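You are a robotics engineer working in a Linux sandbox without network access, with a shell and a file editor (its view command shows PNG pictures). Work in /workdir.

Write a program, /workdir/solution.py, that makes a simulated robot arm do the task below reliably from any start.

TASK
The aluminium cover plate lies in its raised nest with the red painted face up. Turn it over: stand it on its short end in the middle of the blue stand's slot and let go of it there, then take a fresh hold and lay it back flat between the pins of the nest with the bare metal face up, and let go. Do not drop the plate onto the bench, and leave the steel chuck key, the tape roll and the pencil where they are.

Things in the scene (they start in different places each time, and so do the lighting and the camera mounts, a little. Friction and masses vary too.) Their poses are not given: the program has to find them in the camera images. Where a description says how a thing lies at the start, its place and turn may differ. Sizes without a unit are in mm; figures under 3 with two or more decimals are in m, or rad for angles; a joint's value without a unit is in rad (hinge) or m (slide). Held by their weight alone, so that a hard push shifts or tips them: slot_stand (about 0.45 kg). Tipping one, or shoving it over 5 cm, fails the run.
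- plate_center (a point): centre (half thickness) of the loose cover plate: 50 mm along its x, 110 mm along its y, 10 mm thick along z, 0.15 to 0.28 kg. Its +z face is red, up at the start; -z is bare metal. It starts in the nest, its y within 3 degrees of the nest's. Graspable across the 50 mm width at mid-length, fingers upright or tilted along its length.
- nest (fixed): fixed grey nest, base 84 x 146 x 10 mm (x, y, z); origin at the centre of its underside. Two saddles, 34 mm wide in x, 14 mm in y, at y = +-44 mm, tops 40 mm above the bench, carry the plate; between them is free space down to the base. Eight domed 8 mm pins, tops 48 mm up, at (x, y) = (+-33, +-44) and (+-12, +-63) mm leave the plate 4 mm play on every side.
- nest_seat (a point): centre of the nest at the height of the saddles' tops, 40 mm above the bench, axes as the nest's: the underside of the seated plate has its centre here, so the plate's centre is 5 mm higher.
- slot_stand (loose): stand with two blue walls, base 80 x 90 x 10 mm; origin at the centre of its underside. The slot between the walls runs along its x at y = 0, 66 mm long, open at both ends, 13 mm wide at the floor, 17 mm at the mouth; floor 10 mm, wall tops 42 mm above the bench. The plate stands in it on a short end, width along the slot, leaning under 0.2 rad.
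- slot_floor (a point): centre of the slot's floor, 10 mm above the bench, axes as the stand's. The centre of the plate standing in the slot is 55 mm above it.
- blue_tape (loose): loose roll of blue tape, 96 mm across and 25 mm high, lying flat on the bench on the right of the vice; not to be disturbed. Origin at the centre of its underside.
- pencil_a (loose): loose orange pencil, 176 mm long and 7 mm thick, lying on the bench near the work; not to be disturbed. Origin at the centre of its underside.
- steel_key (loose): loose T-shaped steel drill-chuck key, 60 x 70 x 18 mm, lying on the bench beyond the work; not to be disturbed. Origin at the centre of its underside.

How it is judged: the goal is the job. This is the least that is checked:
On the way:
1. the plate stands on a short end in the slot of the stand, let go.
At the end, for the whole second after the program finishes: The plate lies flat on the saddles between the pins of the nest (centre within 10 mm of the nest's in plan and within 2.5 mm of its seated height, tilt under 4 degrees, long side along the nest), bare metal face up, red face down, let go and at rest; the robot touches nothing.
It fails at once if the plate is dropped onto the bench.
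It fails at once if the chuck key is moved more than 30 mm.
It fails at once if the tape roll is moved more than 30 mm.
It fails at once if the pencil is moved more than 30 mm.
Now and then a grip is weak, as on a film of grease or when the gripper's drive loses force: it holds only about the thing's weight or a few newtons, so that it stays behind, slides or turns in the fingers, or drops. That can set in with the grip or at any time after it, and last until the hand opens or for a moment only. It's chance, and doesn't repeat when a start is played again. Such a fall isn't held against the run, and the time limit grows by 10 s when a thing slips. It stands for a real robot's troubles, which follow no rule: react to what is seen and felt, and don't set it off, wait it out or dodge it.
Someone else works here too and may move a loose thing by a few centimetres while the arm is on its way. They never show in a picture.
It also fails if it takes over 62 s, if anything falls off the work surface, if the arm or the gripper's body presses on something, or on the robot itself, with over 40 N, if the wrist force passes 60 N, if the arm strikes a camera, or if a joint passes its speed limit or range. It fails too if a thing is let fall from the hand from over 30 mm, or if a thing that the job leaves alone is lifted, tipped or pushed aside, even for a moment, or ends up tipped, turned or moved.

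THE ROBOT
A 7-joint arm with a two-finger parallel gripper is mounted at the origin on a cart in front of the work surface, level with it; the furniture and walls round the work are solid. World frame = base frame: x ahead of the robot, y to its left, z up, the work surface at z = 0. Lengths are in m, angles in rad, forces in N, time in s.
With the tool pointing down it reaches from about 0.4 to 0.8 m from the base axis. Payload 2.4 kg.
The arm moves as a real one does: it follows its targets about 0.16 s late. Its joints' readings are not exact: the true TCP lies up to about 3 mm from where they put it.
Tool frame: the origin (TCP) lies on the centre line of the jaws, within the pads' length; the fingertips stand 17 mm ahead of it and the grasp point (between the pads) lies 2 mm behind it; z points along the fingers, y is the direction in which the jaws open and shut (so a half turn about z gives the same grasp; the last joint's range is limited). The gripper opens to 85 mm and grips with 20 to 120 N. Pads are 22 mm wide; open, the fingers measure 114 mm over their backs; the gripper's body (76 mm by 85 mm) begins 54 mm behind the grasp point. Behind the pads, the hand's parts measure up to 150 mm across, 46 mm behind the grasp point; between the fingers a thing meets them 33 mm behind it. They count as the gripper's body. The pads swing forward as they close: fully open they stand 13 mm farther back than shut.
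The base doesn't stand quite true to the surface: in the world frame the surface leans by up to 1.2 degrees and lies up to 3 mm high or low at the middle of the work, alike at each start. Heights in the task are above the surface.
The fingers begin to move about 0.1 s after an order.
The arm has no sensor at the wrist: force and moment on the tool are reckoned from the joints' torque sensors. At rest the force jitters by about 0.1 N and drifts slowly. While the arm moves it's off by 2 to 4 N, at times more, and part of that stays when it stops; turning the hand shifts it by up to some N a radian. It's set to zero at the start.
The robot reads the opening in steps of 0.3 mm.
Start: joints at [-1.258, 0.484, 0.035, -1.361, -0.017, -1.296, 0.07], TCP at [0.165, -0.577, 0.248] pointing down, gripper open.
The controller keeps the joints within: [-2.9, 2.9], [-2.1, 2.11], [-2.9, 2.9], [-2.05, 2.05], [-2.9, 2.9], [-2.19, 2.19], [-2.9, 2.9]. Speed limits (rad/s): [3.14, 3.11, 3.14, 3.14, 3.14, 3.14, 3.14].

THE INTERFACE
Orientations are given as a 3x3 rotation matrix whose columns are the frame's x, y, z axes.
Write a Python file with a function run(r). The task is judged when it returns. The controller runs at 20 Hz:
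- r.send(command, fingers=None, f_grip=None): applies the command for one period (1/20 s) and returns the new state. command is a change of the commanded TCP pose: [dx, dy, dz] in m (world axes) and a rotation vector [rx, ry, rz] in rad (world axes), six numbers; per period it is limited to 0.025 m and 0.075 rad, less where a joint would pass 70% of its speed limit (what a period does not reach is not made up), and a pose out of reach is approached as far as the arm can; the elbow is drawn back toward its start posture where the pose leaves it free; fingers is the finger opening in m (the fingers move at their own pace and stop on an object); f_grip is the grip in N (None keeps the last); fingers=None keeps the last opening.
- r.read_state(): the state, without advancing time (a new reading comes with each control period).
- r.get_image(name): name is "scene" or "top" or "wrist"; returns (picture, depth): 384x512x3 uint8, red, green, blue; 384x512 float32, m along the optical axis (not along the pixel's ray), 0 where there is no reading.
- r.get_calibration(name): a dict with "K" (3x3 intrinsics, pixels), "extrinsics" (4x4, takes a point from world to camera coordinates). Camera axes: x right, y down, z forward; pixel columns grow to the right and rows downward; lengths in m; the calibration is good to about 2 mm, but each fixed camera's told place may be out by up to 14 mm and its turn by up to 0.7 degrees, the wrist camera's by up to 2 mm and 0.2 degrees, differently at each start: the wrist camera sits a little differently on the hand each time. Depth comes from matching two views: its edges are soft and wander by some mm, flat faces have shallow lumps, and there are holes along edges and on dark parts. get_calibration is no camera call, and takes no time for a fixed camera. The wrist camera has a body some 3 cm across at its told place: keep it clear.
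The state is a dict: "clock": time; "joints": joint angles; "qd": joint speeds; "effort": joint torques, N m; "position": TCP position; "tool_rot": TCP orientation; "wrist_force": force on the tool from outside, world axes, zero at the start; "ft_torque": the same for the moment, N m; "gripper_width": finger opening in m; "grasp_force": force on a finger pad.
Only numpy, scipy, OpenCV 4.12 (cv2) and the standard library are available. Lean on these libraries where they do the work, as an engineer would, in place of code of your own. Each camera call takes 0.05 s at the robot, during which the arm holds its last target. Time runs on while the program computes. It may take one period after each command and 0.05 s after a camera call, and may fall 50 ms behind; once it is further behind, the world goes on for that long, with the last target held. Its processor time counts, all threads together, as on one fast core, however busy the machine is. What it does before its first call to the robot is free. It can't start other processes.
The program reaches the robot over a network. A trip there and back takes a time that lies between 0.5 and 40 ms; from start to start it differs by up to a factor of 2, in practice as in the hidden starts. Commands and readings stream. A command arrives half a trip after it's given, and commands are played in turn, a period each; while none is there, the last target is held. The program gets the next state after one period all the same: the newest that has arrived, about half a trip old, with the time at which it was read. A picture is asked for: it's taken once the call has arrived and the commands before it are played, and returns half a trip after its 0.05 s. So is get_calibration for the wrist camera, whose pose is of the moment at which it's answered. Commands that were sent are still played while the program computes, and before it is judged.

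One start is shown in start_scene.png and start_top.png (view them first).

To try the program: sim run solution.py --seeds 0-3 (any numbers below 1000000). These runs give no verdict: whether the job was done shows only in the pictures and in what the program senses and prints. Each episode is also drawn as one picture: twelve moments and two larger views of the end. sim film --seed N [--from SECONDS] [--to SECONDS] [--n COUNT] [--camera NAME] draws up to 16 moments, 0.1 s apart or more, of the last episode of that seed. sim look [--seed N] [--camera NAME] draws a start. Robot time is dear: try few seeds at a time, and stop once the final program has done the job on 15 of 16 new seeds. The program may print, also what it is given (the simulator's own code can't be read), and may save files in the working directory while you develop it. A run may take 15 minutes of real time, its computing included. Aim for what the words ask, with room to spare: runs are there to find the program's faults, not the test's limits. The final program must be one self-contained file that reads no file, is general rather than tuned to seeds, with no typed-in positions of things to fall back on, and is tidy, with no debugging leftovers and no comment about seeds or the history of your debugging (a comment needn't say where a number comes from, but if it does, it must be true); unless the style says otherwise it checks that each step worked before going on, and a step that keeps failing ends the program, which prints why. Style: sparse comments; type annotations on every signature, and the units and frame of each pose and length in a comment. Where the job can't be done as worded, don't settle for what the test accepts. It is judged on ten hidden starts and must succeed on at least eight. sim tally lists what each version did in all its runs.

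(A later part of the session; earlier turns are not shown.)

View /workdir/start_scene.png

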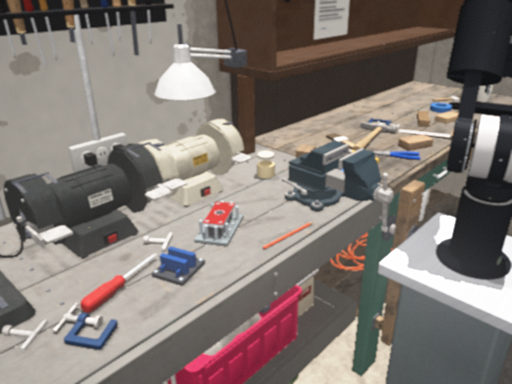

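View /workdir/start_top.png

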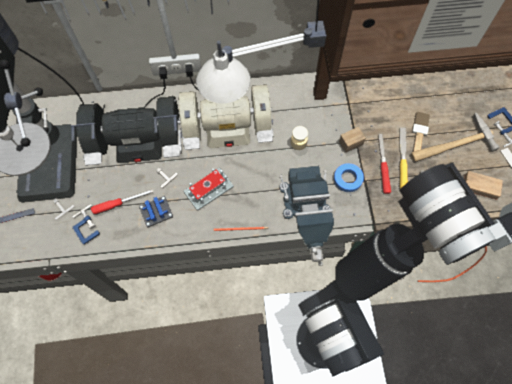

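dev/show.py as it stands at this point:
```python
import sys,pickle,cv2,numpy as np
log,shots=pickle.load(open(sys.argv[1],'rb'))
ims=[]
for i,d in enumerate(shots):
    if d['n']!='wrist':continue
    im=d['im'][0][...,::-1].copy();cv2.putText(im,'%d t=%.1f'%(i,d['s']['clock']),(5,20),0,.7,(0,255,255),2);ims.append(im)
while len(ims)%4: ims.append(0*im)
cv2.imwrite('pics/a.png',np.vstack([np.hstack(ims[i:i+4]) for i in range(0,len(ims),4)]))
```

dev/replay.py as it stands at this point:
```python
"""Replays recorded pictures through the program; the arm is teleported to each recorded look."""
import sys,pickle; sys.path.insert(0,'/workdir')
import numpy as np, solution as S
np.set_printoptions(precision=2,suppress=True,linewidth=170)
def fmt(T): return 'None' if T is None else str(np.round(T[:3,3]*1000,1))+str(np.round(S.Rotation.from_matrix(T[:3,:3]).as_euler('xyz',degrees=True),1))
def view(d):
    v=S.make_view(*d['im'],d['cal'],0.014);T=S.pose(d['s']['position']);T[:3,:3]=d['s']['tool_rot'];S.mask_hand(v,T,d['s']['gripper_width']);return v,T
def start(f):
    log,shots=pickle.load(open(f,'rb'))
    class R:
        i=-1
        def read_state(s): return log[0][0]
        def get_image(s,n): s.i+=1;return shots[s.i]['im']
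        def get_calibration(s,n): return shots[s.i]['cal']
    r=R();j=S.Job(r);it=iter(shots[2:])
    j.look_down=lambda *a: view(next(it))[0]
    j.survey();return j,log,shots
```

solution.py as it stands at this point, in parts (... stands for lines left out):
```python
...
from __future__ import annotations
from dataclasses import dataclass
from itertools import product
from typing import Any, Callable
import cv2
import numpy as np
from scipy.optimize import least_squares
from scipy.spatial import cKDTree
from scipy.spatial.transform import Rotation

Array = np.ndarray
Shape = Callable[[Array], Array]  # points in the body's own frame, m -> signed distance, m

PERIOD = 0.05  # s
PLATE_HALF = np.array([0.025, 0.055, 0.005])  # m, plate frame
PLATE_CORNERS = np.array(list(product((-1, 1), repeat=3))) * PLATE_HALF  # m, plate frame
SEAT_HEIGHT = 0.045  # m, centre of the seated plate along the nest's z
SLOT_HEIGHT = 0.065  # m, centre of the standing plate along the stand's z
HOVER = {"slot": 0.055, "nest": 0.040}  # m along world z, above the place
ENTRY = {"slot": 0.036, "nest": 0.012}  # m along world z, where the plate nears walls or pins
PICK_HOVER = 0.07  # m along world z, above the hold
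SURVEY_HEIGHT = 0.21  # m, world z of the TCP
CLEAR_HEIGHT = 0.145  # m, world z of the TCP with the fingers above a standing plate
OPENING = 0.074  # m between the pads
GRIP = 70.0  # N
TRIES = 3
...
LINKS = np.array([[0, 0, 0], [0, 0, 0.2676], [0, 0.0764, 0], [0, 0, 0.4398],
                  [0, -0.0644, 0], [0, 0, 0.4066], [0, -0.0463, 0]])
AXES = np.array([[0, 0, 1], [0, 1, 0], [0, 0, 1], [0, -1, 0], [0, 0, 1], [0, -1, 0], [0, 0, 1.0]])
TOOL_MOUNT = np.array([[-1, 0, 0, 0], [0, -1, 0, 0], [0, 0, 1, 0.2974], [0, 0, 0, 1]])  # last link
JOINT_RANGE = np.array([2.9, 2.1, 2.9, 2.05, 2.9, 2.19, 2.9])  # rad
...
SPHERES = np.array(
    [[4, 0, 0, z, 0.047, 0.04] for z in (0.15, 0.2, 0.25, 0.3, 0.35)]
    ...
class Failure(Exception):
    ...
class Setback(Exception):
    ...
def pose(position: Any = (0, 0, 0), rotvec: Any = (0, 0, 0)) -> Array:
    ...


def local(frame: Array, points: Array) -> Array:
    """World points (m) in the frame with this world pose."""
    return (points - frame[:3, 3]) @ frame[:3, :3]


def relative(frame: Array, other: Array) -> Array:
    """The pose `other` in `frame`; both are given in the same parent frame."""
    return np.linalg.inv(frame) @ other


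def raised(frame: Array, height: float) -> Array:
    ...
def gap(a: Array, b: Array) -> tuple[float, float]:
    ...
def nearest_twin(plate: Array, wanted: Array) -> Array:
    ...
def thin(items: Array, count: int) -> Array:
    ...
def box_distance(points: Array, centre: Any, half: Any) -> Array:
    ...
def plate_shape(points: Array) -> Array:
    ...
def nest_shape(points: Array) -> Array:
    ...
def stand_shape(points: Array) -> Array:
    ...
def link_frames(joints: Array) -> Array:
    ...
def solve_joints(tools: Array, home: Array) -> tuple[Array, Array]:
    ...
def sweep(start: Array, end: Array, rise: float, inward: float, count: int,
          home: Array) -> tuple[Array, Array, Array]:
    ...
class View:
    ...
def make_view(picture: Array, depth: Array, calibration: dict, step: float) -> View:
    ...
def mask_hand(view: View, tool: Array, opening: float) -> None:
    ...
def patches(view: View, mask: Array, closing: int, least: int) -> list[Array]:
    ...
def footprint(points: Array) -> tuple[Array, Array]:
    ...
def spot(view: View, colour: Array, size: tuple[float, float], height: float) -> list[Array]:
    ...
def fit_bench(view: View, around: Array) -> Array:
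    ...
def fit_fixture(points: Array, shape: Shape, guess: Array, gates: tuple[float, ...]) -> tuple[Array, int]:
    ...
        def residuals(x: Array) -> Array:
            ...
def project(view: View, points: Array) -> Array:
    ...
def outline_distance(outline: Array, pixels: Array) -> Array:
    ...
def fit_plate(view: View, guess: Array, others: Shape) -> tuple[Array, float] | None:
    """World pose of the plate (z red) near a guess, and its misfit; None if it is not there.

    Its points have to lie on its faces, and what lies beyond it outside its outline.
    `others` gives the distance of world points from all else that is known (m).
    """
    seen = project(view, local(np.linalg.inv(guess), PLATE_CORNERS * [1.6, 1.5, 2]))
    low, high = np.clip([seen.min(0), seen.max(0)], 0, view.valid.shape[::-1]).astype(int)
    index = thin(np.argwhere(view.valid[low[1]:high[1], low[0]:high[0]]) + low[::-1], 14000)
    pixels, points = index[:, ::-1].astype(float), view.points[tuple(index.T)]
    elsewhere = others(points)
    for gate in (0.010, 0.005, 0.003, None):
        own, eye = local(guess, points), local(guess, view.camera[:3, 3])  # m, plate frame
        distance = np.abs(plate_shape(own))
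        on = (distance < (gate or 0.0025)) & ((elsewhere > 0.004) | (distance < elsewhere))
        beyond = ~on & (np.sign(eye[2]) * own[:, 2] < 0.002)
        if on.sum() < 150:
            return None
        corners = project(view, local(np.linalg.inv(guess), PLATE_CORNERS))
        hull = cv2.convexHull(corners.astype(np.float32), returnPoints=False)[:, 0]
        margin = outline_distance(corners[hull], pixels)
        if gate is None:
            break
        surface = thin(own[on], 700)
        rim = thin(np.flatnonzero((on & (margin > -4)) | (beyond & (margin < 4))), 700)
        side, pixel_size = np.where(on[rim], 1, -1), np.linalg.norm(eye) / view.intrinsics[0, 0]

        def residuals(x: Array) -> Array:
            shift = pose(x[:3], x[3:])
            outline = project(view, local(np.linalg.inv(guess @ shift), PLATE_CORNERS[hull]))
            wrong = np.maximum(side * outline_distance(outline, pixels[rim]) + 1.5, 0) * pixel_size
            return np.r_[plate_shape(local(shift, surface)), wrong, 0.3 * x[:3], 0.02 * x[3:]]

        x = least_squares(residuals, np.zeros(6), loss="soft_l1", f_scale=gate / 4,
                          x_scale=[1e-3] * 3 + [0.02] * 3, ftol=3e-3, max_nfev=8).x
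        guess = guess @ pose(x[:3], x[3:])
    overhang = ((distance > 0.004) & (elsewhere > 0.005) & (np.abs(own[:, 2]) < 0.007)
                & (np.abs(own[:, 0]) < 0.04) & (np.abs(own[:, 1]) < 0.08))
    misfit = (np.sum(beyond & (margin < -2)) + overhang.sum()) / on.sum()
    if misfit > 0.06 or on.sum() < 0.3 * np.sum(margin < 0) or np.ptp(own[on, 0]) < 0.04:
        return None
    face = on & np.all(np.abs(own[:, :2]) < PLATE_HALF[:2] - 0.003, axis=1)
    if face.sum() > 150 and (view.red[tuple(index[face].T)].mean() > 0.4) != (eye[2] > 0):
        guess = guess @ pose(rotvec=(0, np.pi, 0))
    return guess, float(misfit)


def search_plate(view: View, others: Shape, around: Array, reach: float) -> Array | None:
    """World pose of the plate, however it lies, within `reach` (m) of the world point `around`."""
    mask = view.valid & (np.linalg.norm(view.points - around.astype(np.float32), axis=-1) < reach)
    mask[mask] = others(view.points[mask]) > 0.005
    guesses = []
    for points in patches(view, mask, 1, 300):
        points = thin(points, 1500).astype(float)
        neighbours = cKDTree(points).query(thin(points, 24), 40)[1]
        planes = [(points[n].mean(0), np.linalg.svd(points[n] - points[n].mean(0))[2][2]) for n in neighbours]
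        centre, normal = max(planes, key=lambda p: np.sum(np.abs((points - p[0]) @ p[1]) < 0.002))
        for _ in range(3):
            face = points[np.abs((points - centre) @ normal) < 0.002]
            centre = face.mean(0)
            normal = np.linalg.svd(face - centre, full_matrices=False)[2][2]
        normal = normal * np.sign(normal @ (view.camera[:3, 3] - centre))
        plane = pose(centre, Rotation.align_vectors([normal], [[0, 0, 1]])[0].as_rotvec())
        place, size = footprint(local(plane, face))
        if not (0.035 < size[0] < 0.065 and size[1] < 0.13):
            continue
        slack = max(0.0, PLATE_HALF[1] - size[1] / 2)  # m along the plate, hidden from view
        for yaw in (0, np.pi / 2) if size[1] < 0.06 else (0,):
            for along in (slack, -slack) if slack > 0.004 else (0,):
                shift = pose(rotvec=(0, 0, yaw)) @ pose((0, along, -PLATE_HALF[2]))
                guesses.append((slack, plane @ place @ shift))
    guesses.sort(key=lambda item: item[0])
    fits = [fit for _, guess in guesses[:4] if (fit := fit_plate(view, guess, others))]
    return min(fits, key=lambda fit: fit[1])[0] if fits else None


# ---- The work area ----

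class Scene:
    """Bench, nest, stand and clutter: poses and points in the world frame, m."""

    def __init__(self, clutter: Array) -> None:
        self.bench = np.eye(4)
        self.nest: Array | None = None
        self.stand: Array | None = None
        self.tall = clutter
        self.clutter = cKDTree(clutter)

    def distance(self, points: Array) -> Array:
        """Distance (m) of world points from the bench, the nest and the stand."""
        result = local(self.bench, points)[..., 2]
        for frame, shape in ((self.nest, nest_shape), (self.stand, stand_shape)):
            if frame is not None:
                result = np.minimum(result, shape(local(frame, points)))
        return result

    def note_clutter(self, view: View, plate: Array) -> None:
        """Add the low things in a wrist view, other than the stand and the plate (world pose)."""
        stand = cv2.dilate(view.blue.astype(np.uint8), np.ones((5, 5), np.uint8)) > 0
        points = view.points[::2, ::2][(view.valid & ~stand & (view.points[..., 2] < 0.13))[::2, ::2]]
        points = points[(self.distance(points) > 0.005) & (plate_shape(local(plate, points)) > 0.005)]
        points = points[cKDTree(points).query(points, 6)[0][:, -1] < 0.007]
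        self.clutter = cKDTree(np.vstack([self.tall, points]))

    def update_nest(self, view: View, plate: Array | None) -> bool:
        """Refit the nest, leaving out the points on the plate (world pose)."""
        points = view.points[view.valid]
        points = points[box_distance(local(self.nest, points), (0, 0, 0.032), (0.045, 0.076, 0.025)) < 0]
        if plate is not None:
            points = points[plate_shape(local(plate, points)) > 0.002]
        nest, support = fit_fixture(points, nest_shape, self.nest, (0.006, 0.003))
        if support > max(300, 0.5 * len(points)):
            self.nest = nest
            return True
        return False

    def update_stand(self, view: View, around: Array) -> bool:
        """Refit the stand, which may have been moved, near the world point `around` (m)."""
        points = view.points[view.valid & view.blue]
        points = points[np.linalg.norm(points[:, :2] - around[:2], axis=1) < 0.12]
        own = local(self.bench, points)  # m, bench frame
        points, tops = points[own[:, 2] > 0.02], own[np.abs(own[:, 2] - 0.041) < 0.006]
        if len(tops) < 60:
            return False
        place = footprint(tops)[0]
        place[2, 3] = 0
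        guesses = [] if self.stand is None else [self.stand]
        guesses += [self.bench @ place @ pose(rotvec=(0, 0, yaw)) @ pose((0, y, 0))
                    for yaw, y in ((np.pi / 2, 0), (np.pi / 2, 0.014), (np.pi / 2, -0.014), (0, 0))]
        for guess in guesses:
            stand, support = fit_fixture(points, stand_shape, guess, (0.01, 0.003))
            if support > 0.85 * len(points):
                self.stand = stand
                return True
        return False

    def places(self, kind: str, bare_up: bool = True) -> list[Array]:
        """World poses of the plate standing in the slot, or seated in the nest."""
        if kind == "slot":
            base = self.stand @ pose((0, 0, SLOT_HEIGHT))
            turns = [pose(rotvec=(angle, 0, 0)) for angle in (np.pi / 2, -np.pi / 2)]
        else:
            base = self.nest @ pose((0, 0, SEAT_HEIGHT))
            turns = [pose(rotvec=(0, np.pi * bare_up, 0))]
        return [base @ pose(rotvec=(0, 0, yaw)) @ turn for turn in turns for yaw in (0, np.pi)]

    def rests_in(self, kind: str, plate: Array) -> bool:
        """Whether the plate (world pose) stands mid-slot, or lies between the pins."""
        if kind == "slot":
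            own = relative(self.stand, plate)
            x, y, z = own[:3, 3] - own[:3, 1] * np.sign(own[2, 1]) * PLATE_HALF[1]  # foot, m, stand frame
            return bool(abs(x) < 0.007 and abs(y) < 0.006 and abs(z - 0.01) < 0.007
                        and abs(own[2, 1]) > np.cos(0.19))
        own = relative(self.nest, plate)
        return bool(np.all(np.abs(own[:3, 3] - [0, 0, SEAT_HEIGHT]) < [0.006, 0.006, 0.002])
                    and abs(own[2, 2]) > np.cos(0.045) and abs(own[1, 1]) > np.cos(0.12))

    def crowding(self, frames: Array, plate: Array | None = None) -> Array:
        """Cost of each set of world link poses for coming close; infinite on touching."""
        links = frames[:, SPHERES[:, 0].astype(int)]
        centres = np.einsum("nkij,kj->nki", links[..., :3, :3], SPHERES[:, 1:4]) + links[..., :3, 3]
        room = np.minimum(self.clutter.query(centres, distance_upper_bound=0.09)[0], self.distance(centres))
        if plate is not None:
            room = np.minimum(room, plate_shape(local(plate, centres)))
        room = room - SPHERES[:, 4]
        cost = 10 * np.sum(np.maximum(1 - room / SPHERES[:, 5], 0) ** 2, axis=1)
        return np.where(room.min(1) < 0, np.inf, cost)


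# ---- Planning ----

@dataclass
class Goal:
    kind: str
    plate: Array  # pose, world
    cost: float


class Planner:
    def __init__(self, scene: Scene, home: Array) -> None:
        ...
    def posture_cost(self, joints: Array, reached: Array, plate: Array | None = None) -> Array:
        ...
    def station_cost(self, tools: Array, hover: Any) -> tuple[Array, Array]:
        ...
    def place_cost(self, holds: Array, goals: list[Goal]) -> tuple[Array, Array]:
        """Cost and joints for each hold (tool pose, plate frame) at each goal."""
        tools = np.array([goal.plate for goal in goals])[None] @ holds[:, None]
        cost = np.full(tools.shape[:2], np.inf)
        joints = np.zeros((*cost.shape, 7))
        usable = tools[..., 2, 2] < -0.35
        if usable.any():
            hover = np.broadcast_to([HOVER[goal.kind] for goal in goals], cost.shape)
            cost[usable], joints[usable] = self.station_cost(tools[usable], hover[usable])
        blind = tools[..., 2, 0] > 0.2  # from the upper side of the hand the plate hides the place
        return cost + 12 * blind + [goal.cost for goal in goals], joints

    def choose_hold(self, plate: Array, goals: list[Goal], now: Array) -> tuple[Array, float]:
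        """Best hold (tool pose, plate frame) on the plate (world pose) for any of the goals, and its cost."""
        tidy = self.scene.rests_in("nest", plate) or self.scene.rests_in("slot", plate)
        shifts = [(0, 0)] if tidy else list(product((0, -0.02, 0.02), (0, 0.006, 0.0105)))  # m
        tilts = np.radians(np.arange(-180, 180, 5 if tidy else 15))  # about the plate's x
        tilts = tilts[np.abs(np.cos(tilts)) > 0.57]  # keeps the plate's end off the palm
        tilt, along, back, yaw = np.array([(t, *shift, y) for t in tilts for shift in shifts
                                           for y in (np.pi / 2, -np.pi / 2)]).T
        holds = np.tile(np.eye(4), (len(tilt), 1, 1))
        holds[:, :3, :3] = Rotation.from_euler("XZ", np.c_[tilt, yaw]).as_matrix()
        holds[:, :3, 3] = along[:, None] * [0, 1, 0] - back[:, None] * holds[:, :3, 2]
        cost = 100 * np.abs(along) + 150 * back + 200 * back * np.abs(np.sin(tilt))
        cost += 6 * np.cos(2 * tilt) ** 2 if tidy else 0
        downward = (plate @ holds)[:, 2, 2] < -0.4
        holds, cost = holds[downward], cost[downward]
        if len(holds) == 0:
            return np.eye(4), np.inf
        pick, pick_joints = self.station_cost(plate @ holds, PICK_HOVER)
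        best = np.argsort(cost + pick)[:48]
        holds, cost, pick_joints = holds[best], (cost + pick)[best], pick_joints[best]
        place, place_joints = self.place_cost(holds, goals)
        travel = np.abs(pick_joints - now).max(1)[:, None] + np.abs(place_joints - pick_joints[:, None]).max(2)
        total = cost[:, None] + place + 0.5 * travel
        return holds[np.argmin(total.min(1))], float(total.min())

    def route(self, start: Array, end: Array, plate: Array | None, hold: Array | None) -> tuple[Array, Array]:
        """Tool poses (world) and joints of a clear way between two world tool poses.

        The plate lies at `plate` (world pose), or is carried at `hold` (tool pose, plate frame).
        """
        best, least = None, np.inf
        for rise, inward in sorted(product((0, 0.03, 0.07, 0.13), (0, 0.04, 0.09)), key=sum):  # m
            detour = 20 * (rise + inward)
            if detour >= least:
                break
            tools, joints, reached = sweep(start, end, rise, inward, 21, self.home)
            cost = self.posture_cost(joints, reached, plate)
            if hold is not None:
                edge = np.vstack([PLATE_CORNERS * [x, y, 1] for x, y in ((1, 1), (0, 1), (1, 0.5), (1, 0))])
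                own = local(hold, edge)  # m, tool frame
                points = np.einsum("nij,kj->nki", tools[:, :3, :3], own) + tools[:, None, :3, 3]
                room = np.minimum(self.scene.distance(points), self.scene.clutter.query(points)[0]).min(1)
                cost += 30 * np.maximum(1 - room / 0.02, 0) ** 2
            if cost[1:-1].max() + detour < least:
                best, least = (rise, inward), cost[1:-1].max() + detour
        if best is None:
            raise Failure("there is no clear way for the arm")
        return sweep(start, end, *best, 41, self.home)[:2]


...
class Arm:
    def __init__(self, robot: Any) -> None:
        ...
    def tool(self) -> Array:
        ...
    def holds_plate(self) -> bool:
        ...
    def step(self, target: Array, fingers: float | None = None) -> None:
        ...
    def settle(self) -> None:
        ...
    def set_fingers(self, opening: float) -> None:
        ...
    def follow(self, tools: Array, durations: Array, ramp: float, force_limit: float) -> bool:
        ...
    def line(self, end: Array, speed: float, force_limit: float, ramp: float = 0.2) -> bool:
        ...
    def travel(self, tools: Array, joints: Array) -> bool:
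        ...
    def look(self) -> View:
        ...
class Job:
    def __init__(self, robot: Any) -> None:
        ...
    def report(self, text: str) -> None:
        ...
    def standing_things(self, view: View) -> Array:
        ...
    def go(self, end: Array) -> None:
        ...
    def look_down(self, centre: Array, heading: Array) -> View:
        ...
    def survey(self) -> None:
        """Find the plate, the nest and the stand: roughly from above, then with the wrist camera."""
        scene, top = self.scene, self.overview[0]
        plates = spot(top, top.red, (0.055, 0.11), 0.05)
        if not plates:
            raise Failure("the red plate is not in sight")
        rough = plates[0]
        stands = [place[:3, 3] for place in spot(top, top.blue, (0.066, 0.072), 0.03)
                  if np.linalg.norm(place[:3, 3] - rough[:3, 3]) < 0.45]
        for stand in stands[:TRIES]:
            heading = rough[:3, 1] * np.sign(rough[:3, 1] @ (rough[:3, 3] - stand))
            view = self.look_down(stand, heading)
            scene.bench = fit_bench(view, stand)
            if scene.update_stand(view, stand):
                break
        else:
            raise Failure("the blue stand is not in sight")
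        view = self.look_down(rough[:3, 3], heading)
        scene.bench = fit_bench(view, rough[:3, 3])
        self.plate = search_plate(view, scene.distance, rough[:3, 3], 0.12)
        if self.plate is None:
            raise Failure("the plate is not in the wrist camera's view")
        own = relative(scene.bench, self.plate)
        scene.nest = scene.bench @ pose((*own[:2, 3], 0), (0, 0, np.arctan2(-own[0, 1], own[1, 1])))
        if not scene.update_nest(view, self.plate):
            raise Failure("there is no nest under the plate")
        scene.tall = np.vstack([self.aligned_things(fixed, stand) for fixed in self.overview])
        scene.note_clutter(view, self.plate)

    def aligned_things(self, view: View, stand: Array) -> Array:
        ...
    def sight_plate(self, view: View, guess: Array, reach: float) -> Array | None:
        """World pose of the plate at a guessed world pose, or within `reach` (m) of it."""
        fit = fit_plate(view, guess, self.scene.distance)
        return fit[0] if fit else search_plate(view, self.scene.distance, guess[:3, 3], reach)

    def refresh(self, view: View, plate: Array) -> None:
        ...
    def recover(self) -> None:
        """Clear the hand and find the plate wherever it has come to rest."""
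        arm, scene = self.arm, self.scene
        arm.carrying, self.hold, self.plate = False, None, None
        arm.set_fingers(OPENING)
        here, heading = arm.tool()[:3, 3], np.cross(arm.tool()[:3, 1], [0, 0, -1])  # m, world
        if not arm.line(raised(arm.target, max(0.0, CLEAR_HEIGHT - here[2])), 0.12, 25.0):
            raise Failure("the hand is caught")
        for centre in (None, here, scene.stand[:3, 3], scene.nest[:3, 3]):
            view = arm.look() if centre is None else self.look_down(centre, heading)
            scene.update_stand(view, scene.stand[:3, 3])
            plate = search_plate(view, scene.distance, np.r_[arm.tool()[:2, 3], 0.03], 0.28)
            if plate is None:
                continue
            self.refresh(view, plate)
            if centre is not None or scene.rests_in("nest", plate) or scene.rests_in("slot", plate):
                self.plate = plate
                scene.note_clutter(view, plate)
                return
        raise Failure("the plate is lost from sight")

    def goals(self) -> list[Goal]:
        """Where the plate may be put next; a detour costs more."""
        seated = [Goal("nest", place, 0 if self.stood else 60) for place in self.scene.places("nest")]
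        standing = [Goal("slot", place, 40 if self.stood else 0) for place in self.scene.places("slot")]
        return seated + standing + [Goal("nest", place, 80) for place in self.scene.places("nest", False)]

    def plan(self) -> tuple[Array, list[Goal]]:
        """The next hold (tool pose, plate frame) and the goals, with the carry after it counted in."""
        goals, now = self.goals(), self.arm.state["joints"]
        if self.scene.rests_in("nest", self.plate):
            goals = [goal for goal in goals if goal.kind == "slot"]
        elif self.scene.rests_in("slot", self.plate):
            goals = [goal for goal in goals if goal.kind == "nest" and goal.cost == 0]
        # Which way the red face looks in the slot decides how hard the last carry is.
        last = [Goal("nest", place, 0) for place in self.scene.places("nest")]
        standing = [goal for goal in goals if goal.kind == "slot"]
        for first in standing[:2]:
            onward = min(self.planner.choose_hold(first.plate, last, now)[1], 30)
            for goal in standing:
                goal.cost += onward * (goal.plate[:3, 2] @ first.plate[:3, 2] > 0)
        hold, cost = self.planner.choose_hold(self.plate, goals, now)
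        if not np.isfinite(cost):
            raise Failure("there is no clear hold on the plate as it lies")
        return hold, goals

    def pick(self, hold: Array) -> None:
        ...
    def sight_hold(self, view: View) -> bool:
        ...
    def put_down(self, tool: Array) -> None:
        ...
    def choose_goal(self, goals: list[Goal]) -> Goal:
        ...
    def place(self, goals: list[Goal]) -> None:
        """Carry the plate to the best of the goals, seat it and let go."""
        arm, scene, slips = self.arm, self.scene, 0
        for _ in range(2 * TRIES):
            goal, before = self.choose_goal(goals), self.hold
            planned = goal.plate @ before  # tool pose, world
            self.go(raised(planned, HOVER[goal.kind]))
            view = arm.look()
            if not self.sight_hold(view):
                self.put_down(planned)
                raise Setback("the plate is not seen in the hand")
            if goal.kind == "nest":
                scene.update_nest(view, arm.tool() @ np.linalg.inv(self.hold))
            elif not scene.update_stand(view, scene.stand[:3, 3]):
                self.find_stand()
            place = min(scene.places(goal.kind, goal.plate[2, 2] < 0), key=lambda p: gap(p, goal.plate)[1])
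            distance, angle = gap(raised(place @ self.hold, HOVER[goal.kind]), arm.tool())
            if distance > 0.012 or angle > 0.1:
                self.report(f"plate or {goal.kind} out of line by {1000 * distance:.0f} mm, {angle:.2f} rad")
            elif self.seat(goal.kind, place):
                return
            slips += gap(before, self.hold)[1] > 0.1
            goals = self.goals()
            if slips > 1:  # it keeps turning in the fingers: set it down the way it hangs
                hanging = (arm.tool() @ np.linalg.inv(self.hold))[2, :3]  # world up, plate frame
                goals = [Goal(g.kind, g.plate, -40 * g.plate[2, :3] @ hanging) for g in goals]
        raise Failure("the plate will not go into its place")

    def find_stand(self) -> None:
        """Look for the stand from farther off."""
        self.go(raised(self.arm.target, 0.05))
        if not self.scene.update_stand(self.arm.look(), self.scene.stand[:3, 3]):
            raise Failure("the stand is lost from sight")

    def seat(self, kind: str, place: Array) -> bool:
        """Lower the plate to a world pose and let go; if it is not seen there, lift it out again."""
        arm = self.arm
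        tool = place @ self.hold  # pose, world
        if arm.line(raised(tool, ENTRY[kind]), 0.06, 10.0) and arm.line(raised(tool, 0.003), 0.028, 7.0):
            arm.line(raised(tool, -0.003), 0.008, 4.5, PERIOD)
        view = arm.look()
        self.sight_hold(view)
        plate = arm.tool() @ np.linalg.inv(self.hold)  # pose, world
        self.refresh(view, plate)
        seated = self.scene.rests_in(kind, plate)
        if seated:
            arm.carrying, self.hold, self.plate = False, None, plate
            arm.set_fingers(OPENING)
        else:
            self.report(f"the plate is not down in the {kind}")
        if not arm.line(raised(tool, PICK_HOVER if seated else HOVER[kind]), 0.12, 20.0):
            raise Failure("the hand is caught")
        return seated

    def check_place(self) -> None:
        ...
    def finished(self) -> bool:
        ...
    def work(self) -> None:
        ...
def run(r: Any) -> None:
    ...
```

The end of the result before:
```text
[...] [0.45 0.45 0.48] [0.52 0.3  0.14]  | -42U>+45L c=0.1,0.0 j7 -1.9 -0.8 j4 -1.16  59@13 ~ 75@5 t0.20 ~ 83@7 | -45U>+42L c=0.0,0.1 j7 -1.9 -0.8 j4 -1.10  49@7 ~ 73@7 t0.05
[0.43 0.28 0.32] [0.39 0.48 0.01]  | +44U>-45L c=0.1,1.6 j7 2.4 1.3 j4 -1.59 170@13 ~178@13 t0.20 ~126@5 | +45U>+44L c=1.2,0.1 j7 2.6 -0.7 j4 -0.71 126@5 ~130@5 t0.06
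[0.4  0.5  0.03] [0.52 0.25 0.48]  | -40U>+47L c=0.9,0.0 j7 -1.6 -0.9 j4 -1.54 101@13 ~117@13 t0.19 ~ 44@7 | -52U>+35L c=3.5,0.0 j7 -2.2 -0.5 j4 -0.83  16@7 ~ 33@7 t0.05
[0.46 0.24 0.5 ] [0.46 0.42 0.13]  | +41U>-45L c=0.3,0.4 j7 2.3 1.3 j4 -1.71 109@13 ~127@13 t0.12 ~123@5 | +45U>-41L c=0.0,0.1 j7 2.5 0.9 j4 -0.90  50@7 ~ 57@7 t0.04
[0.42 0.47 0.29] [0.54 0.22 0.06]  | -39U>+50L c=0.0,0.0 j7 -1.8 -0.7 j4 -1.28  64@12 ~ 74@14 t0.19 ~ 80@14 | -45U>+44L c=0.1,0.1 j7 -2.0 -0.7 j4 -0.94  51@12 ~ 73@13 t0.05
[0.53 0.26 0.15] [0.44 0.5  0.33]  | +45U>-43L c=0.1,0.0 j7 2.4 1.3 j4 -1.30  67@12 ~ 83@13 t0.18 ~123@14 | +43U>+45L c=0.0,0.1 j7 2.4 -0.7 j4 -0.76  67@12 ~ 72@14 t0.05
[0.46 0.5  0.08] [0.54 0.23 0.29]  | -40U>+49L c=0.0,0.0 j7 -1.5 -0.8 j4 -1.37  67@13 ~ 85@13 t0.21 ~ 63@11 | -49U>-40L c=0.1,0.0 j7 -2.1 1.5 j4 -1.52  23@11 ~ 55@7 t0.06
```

```bash
cd /workdir; cat > dev/mk.sh <<'E'
# usage: seed grip delay width periods
cat > /workdir/dev/tam_$1.py <<F
_t={'n':0,'on':False,'k':None}
def tamper(log,c,f,g):
    if log:
        on=log[-1][0]['grasp_force']>20
        if on and not _t['on'] and _t['k'] is None:
            _t['n']+=1
            if _t['n']==$2:_t['k']=-int($3*20)
        _t['on']=on
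    if _t['k'] is not None:
        _t['k']+=1
        if _t['k']==0: print('   loosened at %.1f'%log[-1][0]['clock'])
        if f is None and 0<=_t['k']<$5: f=$4
        elif f is None and _t['k']==$5 and not _t.get('o'): f=0.0
        elif f and _t['k']>=0: _t['o']=1
    return c,f,g
F
cd /workdir; cat solution.py dev/hook.py dev/tam_$1.py > dev/run_$1.py; sim run dev/run_$1.py --seeds $1
E
sh dev/mk.sh 5 1 2.3 0.053 7; sh dev/mk.sh 8 2 2.3 0.053 7;  sh dev/mk.sh 9 1 0.7 0.053 7
```

```text
seed 5: ran (24.43 s, 1.96 s of it while the program computed)
  peaks (forces smoothed over 0.04 s; joint_speed as a share of its limit): {'wrist_N': 8.52, 'joint_speed': 0.46}
  printed:
       loosened at 10.7
     11.3 s  the plate slipped out of the fingers
          16.8 finished slot False [ 11.4 -41.6   6.1][ -0.6   0.3 179.9] at [543.4 250.9   2.3][  -0.9    0.  -174.4]
     18.0 s  the plate is not where it was
     22.9 s  stopped: the plate is lost from sight
    /workdir/data/r_219414478.pkl
seed 5 drawn, picture: /workdir/pics/film_18_5.png
1 run
seed 8: ran (40.88 s, 1.52 s of it while the program computed)
  peaks (forces smoothed over 0.04 s; joint_speed as a share of its limit): {'wrist_N': 8.95, 'joint_speed': 0.45}; upsets: ['slot_stand was moved 16 mm at 6.6 s']
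  printed:
     13.2 s  plate or slot out of line by 16 mm, 0.01 rad
          17.0 seat slot True [ 0.4  0.1 66. ][ 89.8   0.  179.9] at [436.5 412.2   5.5][  -0.8    0.1 -164.7]
          18.5 finished slot True [-0.2  0.4 65.1][  89.8   -0.2 -179.8] at [436.  412.2   5.5][  -0.8    0.1 -164.9]
     18.5 s  the plate stands in the slot, let go
       loosened at 25.2
     26.7 s  the plate slipped out of the fingers
          30.2 finished nest False [ 9.4 18.5 48.8][ 171.   -11.9 -165.5] at [509.9 267.8   5. ][ 0.8 -0.3 25.6]
          38.0 seat nest True [ 0.1 -0.5 45.1][179.9   0.  179.8] at [509.5 267.4   5.2][ 0.8 -0.3 25.8]
          39.5 finished nest True [ 0.4 -0.3 45. ][-179.9    0.1  179.7] at [509.5 267.3   5.1][ 0.8 -0.3 26. ]
     39.4 s  done: the plate lies in the nest, bare face up
    /workdir/data/r_219461155.pkl
seed 8 drawn, picture: /workdir/pics/film_19_8.png
1 run
seed 9: ran (35.37 s, 1.08 s of it while the program computed)
  peaks (forces smoothed over 0.04 s; joint_speed as a share of its limit): {'wrist_N': 10.93, 'joint_speed': 0.45}; upsets: ['slot_stand was moved 22 mm at 6.0 s']
  printed:
       loosened at 9.2
      9.8 s  the plate slipped out of the fingers
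     17.1 s  plate or slot out of line by 25 mm, 0.03 rad
          20.6 seat slot True [ 1.   0.4 65.9][-89.7   0.  179.8] at [488.2 280.6   1.9][  -0.9    0.4 -150.6]
          22.1 finished slot True [ 0.9 -0.2 65.4][ -90.     0.1 -179.7] at [488.1 281.1   1.6][  -0.9    0.4 -150.7]
     22.1 s  the plate stands in the slot, let go
          32.5 seat nest True [-0.   0.5 44.9][180.   -0.    0.1] at [428.6 434.3   4.6][ 0.9 -0.3 25.7]
          34.0 finished nest True [ 0.2  0.6 44.9][-179.8    0.3    0. ] at [428.5 434.6   4.4][ 0.9 -0.3 25.8]
     33.9 s  done: the plate lies in the nest, bare face up
    /workdir/data/r_219502974.pkl
seed 9 drawn, picture: /workdir/pics/film_20_9.png
1 run
```

```bash
cd /workdir; python3 dev/show.py data/r_219414478.pkl; cp pics/a.png pics/b.png;  python3 dev/show.py data/r_219461155.pkl
```

View /workdir/pics/b.png

View /workdir/pics/a.png

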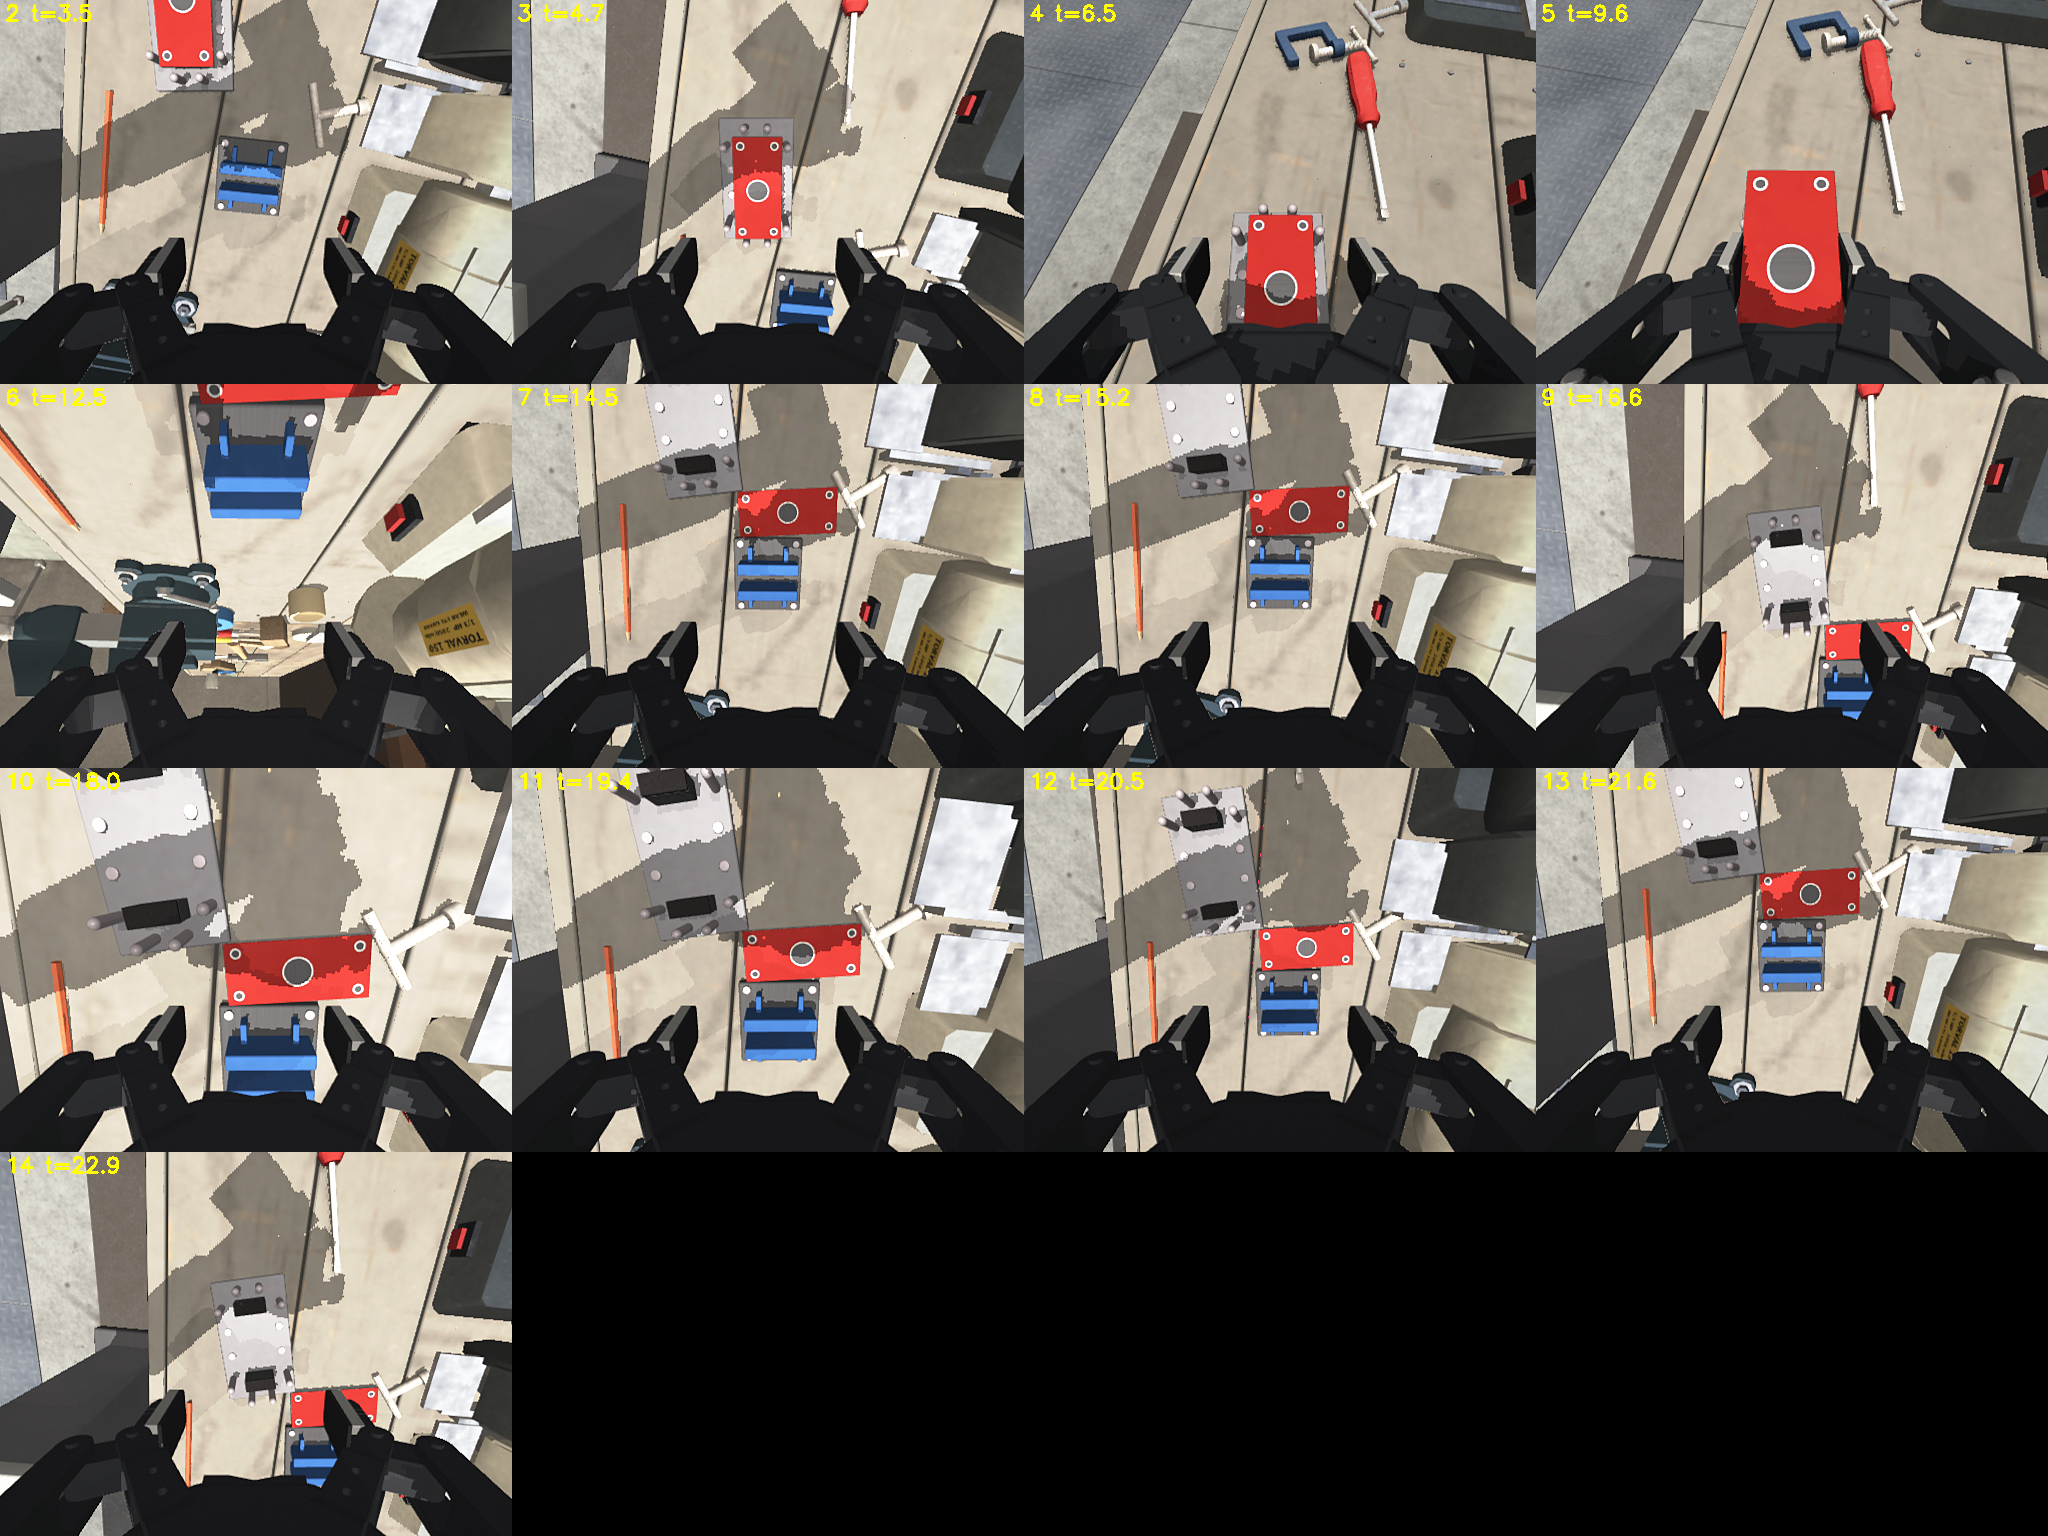

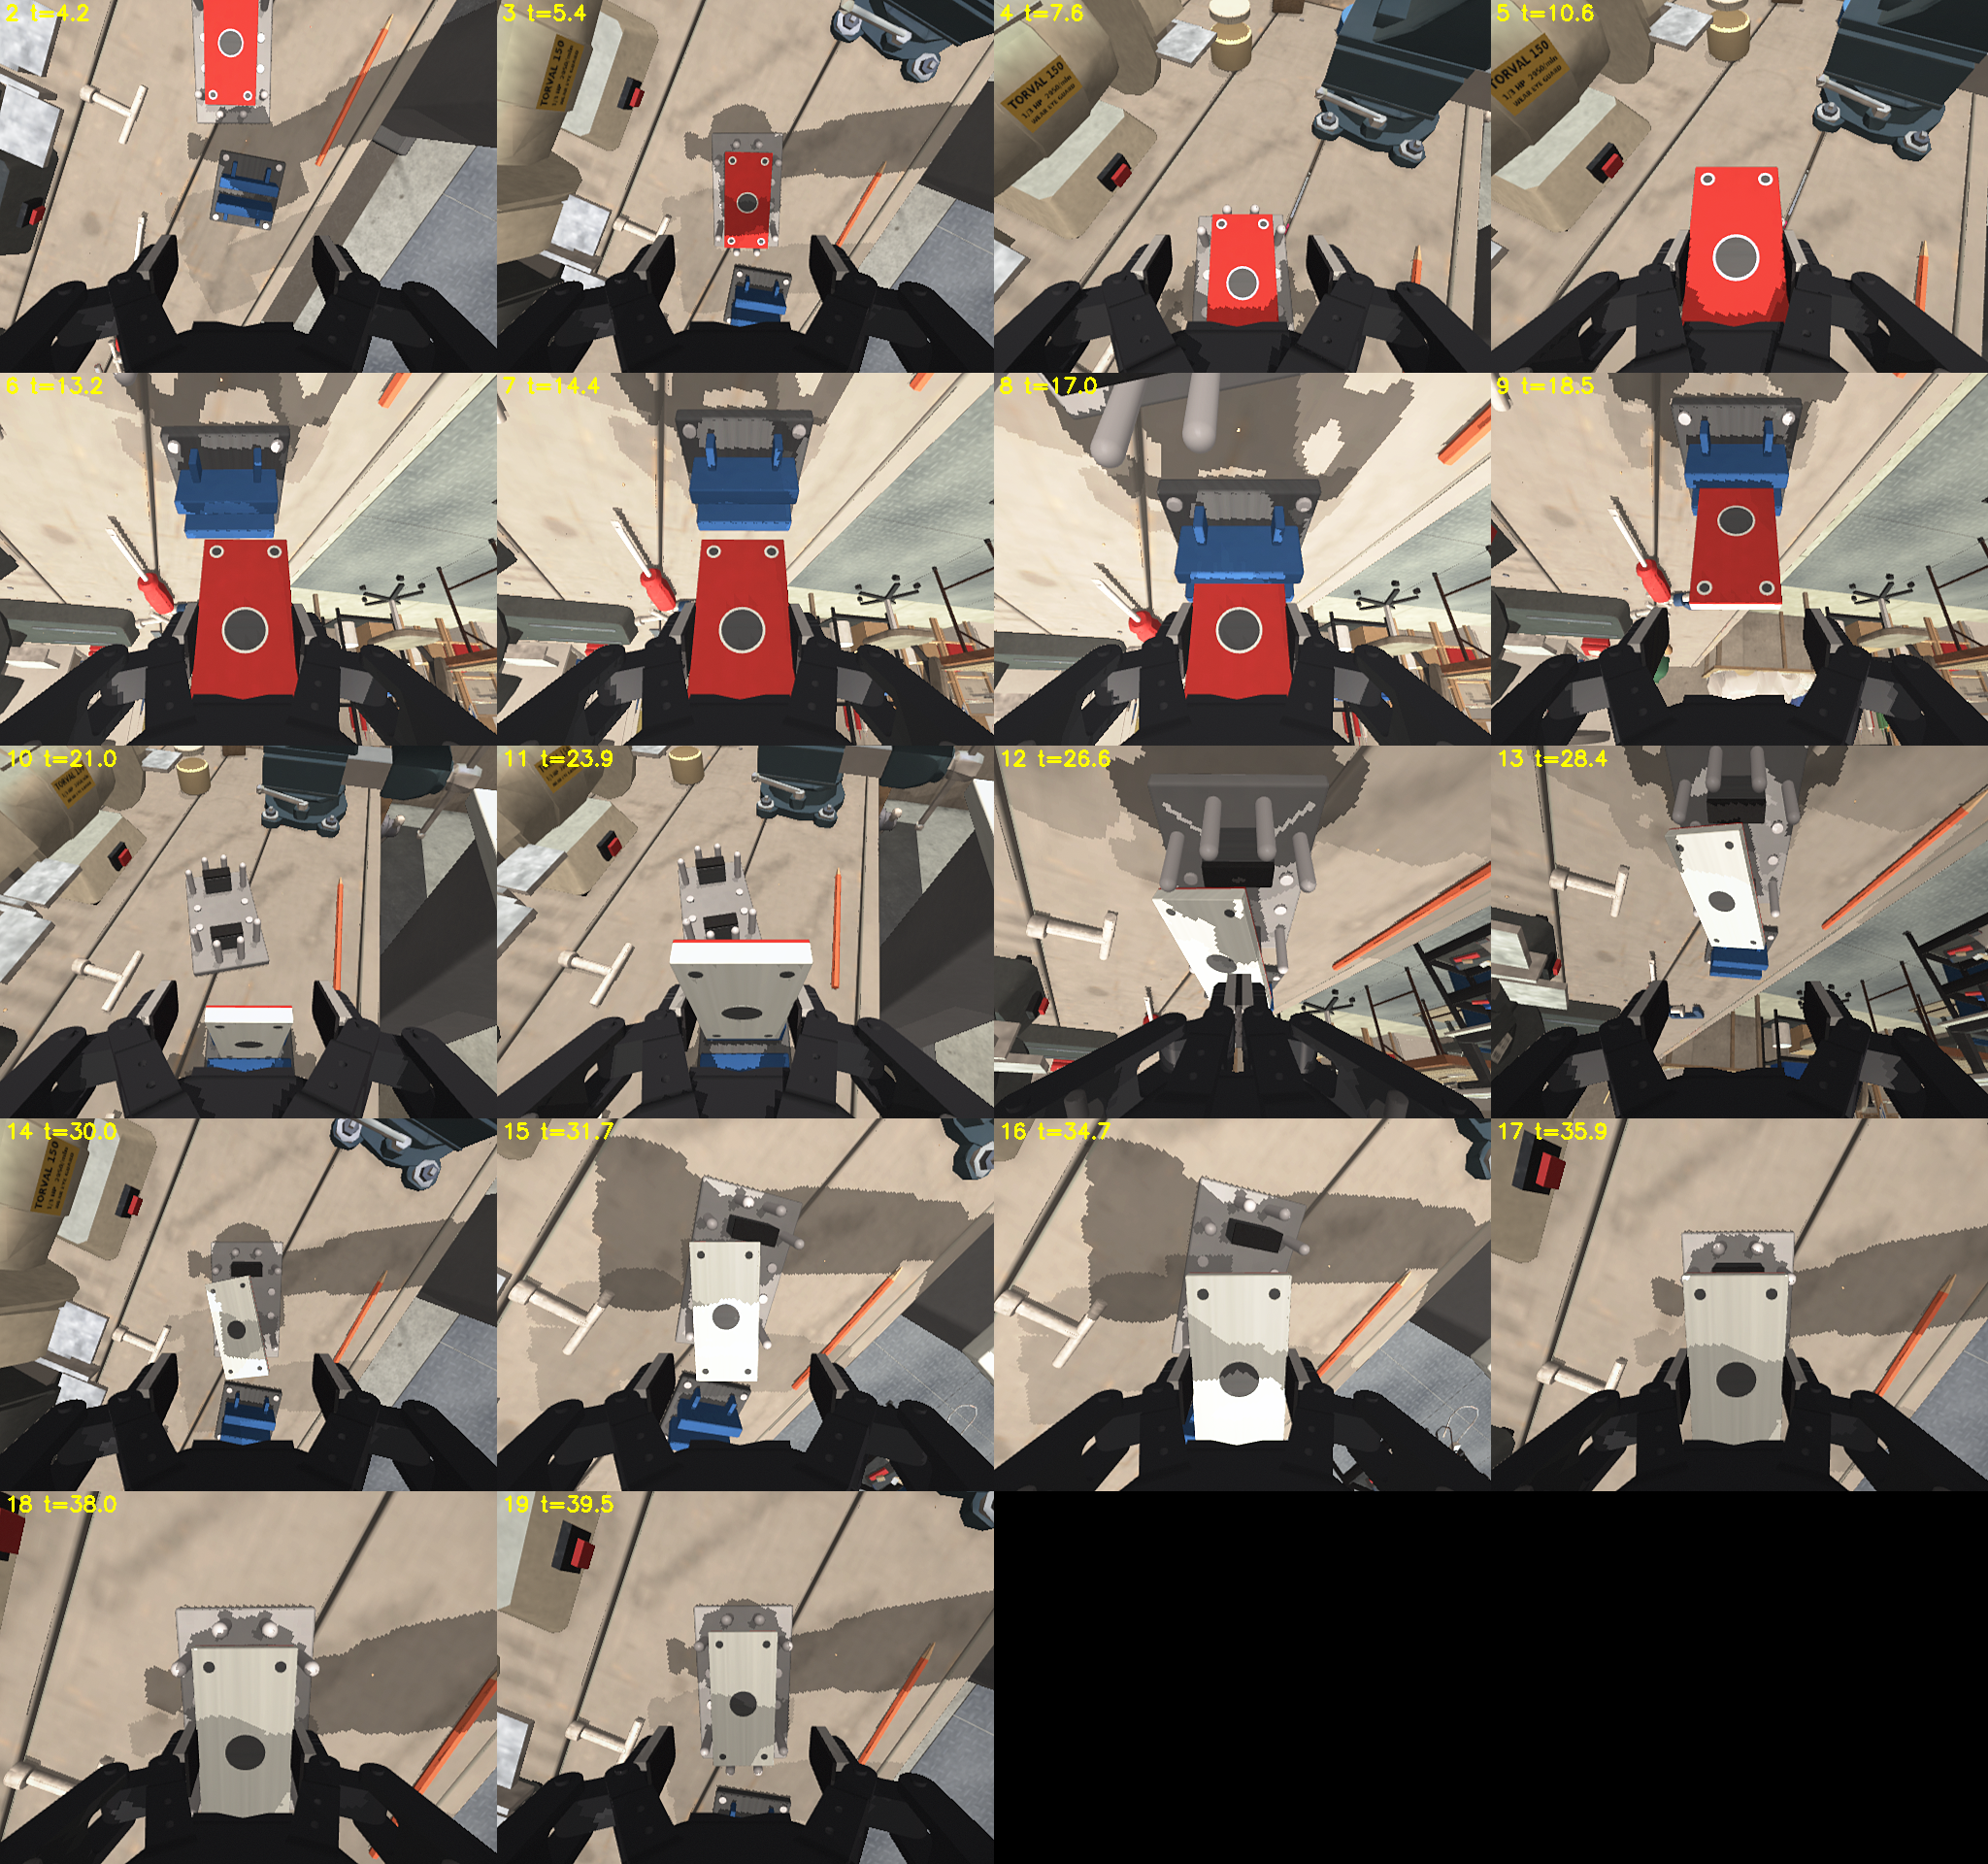

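```bash
cd /workdir; python3 - <<'E'
s=open('solution.py').read()
def rep(a,b):
    global s
    assert s.count(a)==1,a
    s=s.replace(a,b)
def between(a,b,new):
    global s
    i=s.index(a);j=s.index(b,i);s=s[:i]+new+s[j:]
between("    overhang = (","    if misfit >",'''    misfit = np.sum(beyond & (margin < -2)) / on.sum()
    if np.ptp(own[on, 1]) < 0.104:  # an end is missing: the face must not run on past the other
        misfit += np.sum((distance > 0.004) & (elsewhere > 0.005) & (np.abs(own[:, 2]) < 0.007)
                         & (np.abs(own[:, 0]) < 0.02) & (np.abs(own[:, 1]) < 0.08)) / on.sum()
''')
rep("PLATE_HALF  # m, plate frame\nSEAT","PLATE_HALF  # m, plate frame\nPLATE_GRID = np.array(list(product((-1, 0, 1), (-1, -0.5, 0, 0.5, 1), (-1, 1)))) * PLATE_HALF  # likewise\nSEAT")
rep('''                edge = np.vstack([PLATE_CORNERS * [x, y, 1] for x, y in ((1, 1), (0, 1), (1, 0.5), (1, 0))])
                own = local(hold, edge)  # m, tool frame
''','''                own = local(hold, PLATE_GRID)  # m, tool frame
''')
rep('''def search_plate(view: View, others: Shape, around: Array, reach: float) -> Array | None:
    """World pose of the plate, however it lies, within `reach` (m) of the world point `around`."""
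''','''def search_plate(view: View, others: Shape, around: Array, reach: float, shown: float) -> Array | None:
    """World pose of the plate, however it lies, within `reach` (m) of the world point `around`.

    At least `shown` (m) of its length has to be in sight.
    """
''')
rep("if not (0.035 < size[0] < 0.065 and size[1] < 0.13):","if not (0.035 < size[0] < 0.08 and shown < size[1] < 0.15):")
rep('''    fits = [fit for _, guess in guesses[:4] if (fit := fit_plate(view, guess, others))]
''','''    fits = [fit for _, guess in guesses[:4] if (fit := fit_plate(view, guess, others))
            and others(placed(fit[0], PLATE_GRID)).min() > -0.0045]
''')
rep('''def relative(frame''','''def placed(frame: Array, points: Array) -> Array:
    """Points (m) of the frame with this world pose, in the world."""
    return points @ frame[:3, :3].T + frame[:3, 3]


def relative(frame''')
rep("local(np.linalg.inv(guess), PLATE_CORNERS * [1.6, 1.5, 2])","placed(guess, PLATE_CORNERS * [1.6, 1.5, 2])")
rep("local(np.linalg.inv(guess), PLATE_CORNERS))","placed(guess, PLATE_CORNERS))")
rep("local(np.linalg.inv(guess @ shift), PLATE_CORNERS[hull])","placed(guess @ shift, PLATE_CORNERS[hull])")
rep("rough[:3, 3], 0.12)","rough[:3, 3], 0.12, 0.09)")
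rep("guess[:3, 3], reach)","guess[:3, 3], reach, 0.04)")
rep("0.03], 0.28)","0.03], 0.28, 0.065)")
rep("list(product((0, -0.02, 0.02), (0, 0.006, 0.0105)))  # m","list(product(np.linspace(-0.045, 0.045, 11), (0, 0.006, 0.0105)))\n        # `shifts` are along the plate's y and back along the tool's z, m.")
rep('''    cost: float

''','''    cost: float
    drop: float = 0.0  # m along world z: it is let go this far above

''')
rep("tools = np.array([goal.plate for goal in goals])[None]","tools = np.array([raised(goal.plate, goal.drop) for goal in goals])[None]")
between('''        seated = [Goal("nest", place, 0 if''',"    def plan(",'''        goals = [Goal("slot", place, 40 if self.stood else 0) for place in self.scene.places("slot")]
        for bare_up, cost in ((True, 0 if self.stood else 60), (False, 80)):
            for place in self.scene.places("nest", bare_up):
                # Held near an end, the plate has to be let go with the fingers above the pins.
                goals += [Goal("nest", place, cost), Goal("nest", place, cost + 25, 0.009)]
        return goals

''')
rep('goal.kind == "nest" and goal.cost == 0]','goal.kind == "nest" and goal.cost == 0]')
rep("planned = goal.plate @ before  # tool pose, world","planned = raised(goal.plate, goal.drop) @ before  # tool pose, world")
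rep("gap(raised(place @ self.hold, HOVER[goal.kind]), arm.tool())","gap(raised(place @ self.hold, goal.drop + HOVER[goal.kind]), arm.tool())")
rep("self.seat(goal.kind, place)","self.seat(goal.kind, place, goal.drop)")
rep("Goal(g.kind, g.plate, -40 * g.plate[2, :3] @ hanging)","Goal(g.kind, g.plate, 1000 * g.drop - 40 * g.plate[2, :3] @ hanging, g.drop)")
rep('''place: Array) -> bool:
        """Lower the plate to a world pose and let go; if it is not seen there, lift it out again."""''','''place: Array, drop: float) -> bool:
        """Lower the plate to `drop` (m) above a world pose and let go, or else lift it out again."""''')
rep("tool = place @ self.hold  # pose, world","tool = raised(place, drop) @ self.hold  # pose, world")
rep("arm.line(raised(tool, -0.003), 0.008","arm.line(raised(tool, 0 if drop else -0.003), 0.008")
rep('''        self.refresh(view, plate)
        seated =''','''        self.refresh(view, plate)
        plate = raised(plate, -drop)
        seated =''')
open('solution.py','w').write(s)
E
cat > dev/t6.py <<'E'
from replay import *
import time
j,log,shots=start('data/r_219414478.pkl');sc=j.scene
for i in range(6,15):
    v,T=view(shots[i]);sc.update_stand(v,sc.stand[:3,3]);t=time.time();p=S.search_plate(v,sc.distance,np.r_[T[:2,3],.03],.28,.065);print(i,fmt(p),time.time()-t)
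    if p is not None and i in(7,10):
        j.plate=p;sc.note_clutter(v,p);t=time.time()
        try: h,g=j.plan();j.hold=h;g=j.choose_goal(g);print('   hold',fmt(h),g.kind,g.cost,g.drop,time.time()-t)
        except S.Failure as e: print(e)
E
python3 dev/t6.py
```

```text
6 [698.7 124.8  81.6][ 90.3 -27.    1.1] 0.1498551368713379
7 None 0.15485262870788574
8 [707.9 248.6 150.8][-176.6   36.1  176.8] 0.15544366836547852
9 [658.3 533.   41.4][-176.3  -67.5   -3.1] 0.11254715919494629
10 None 0.04874753952026367
11 None 0.07275795936584473
12 None 0.14279937744140625
13 None 0.14528489112854004
14 None 0.1427478790283203
```

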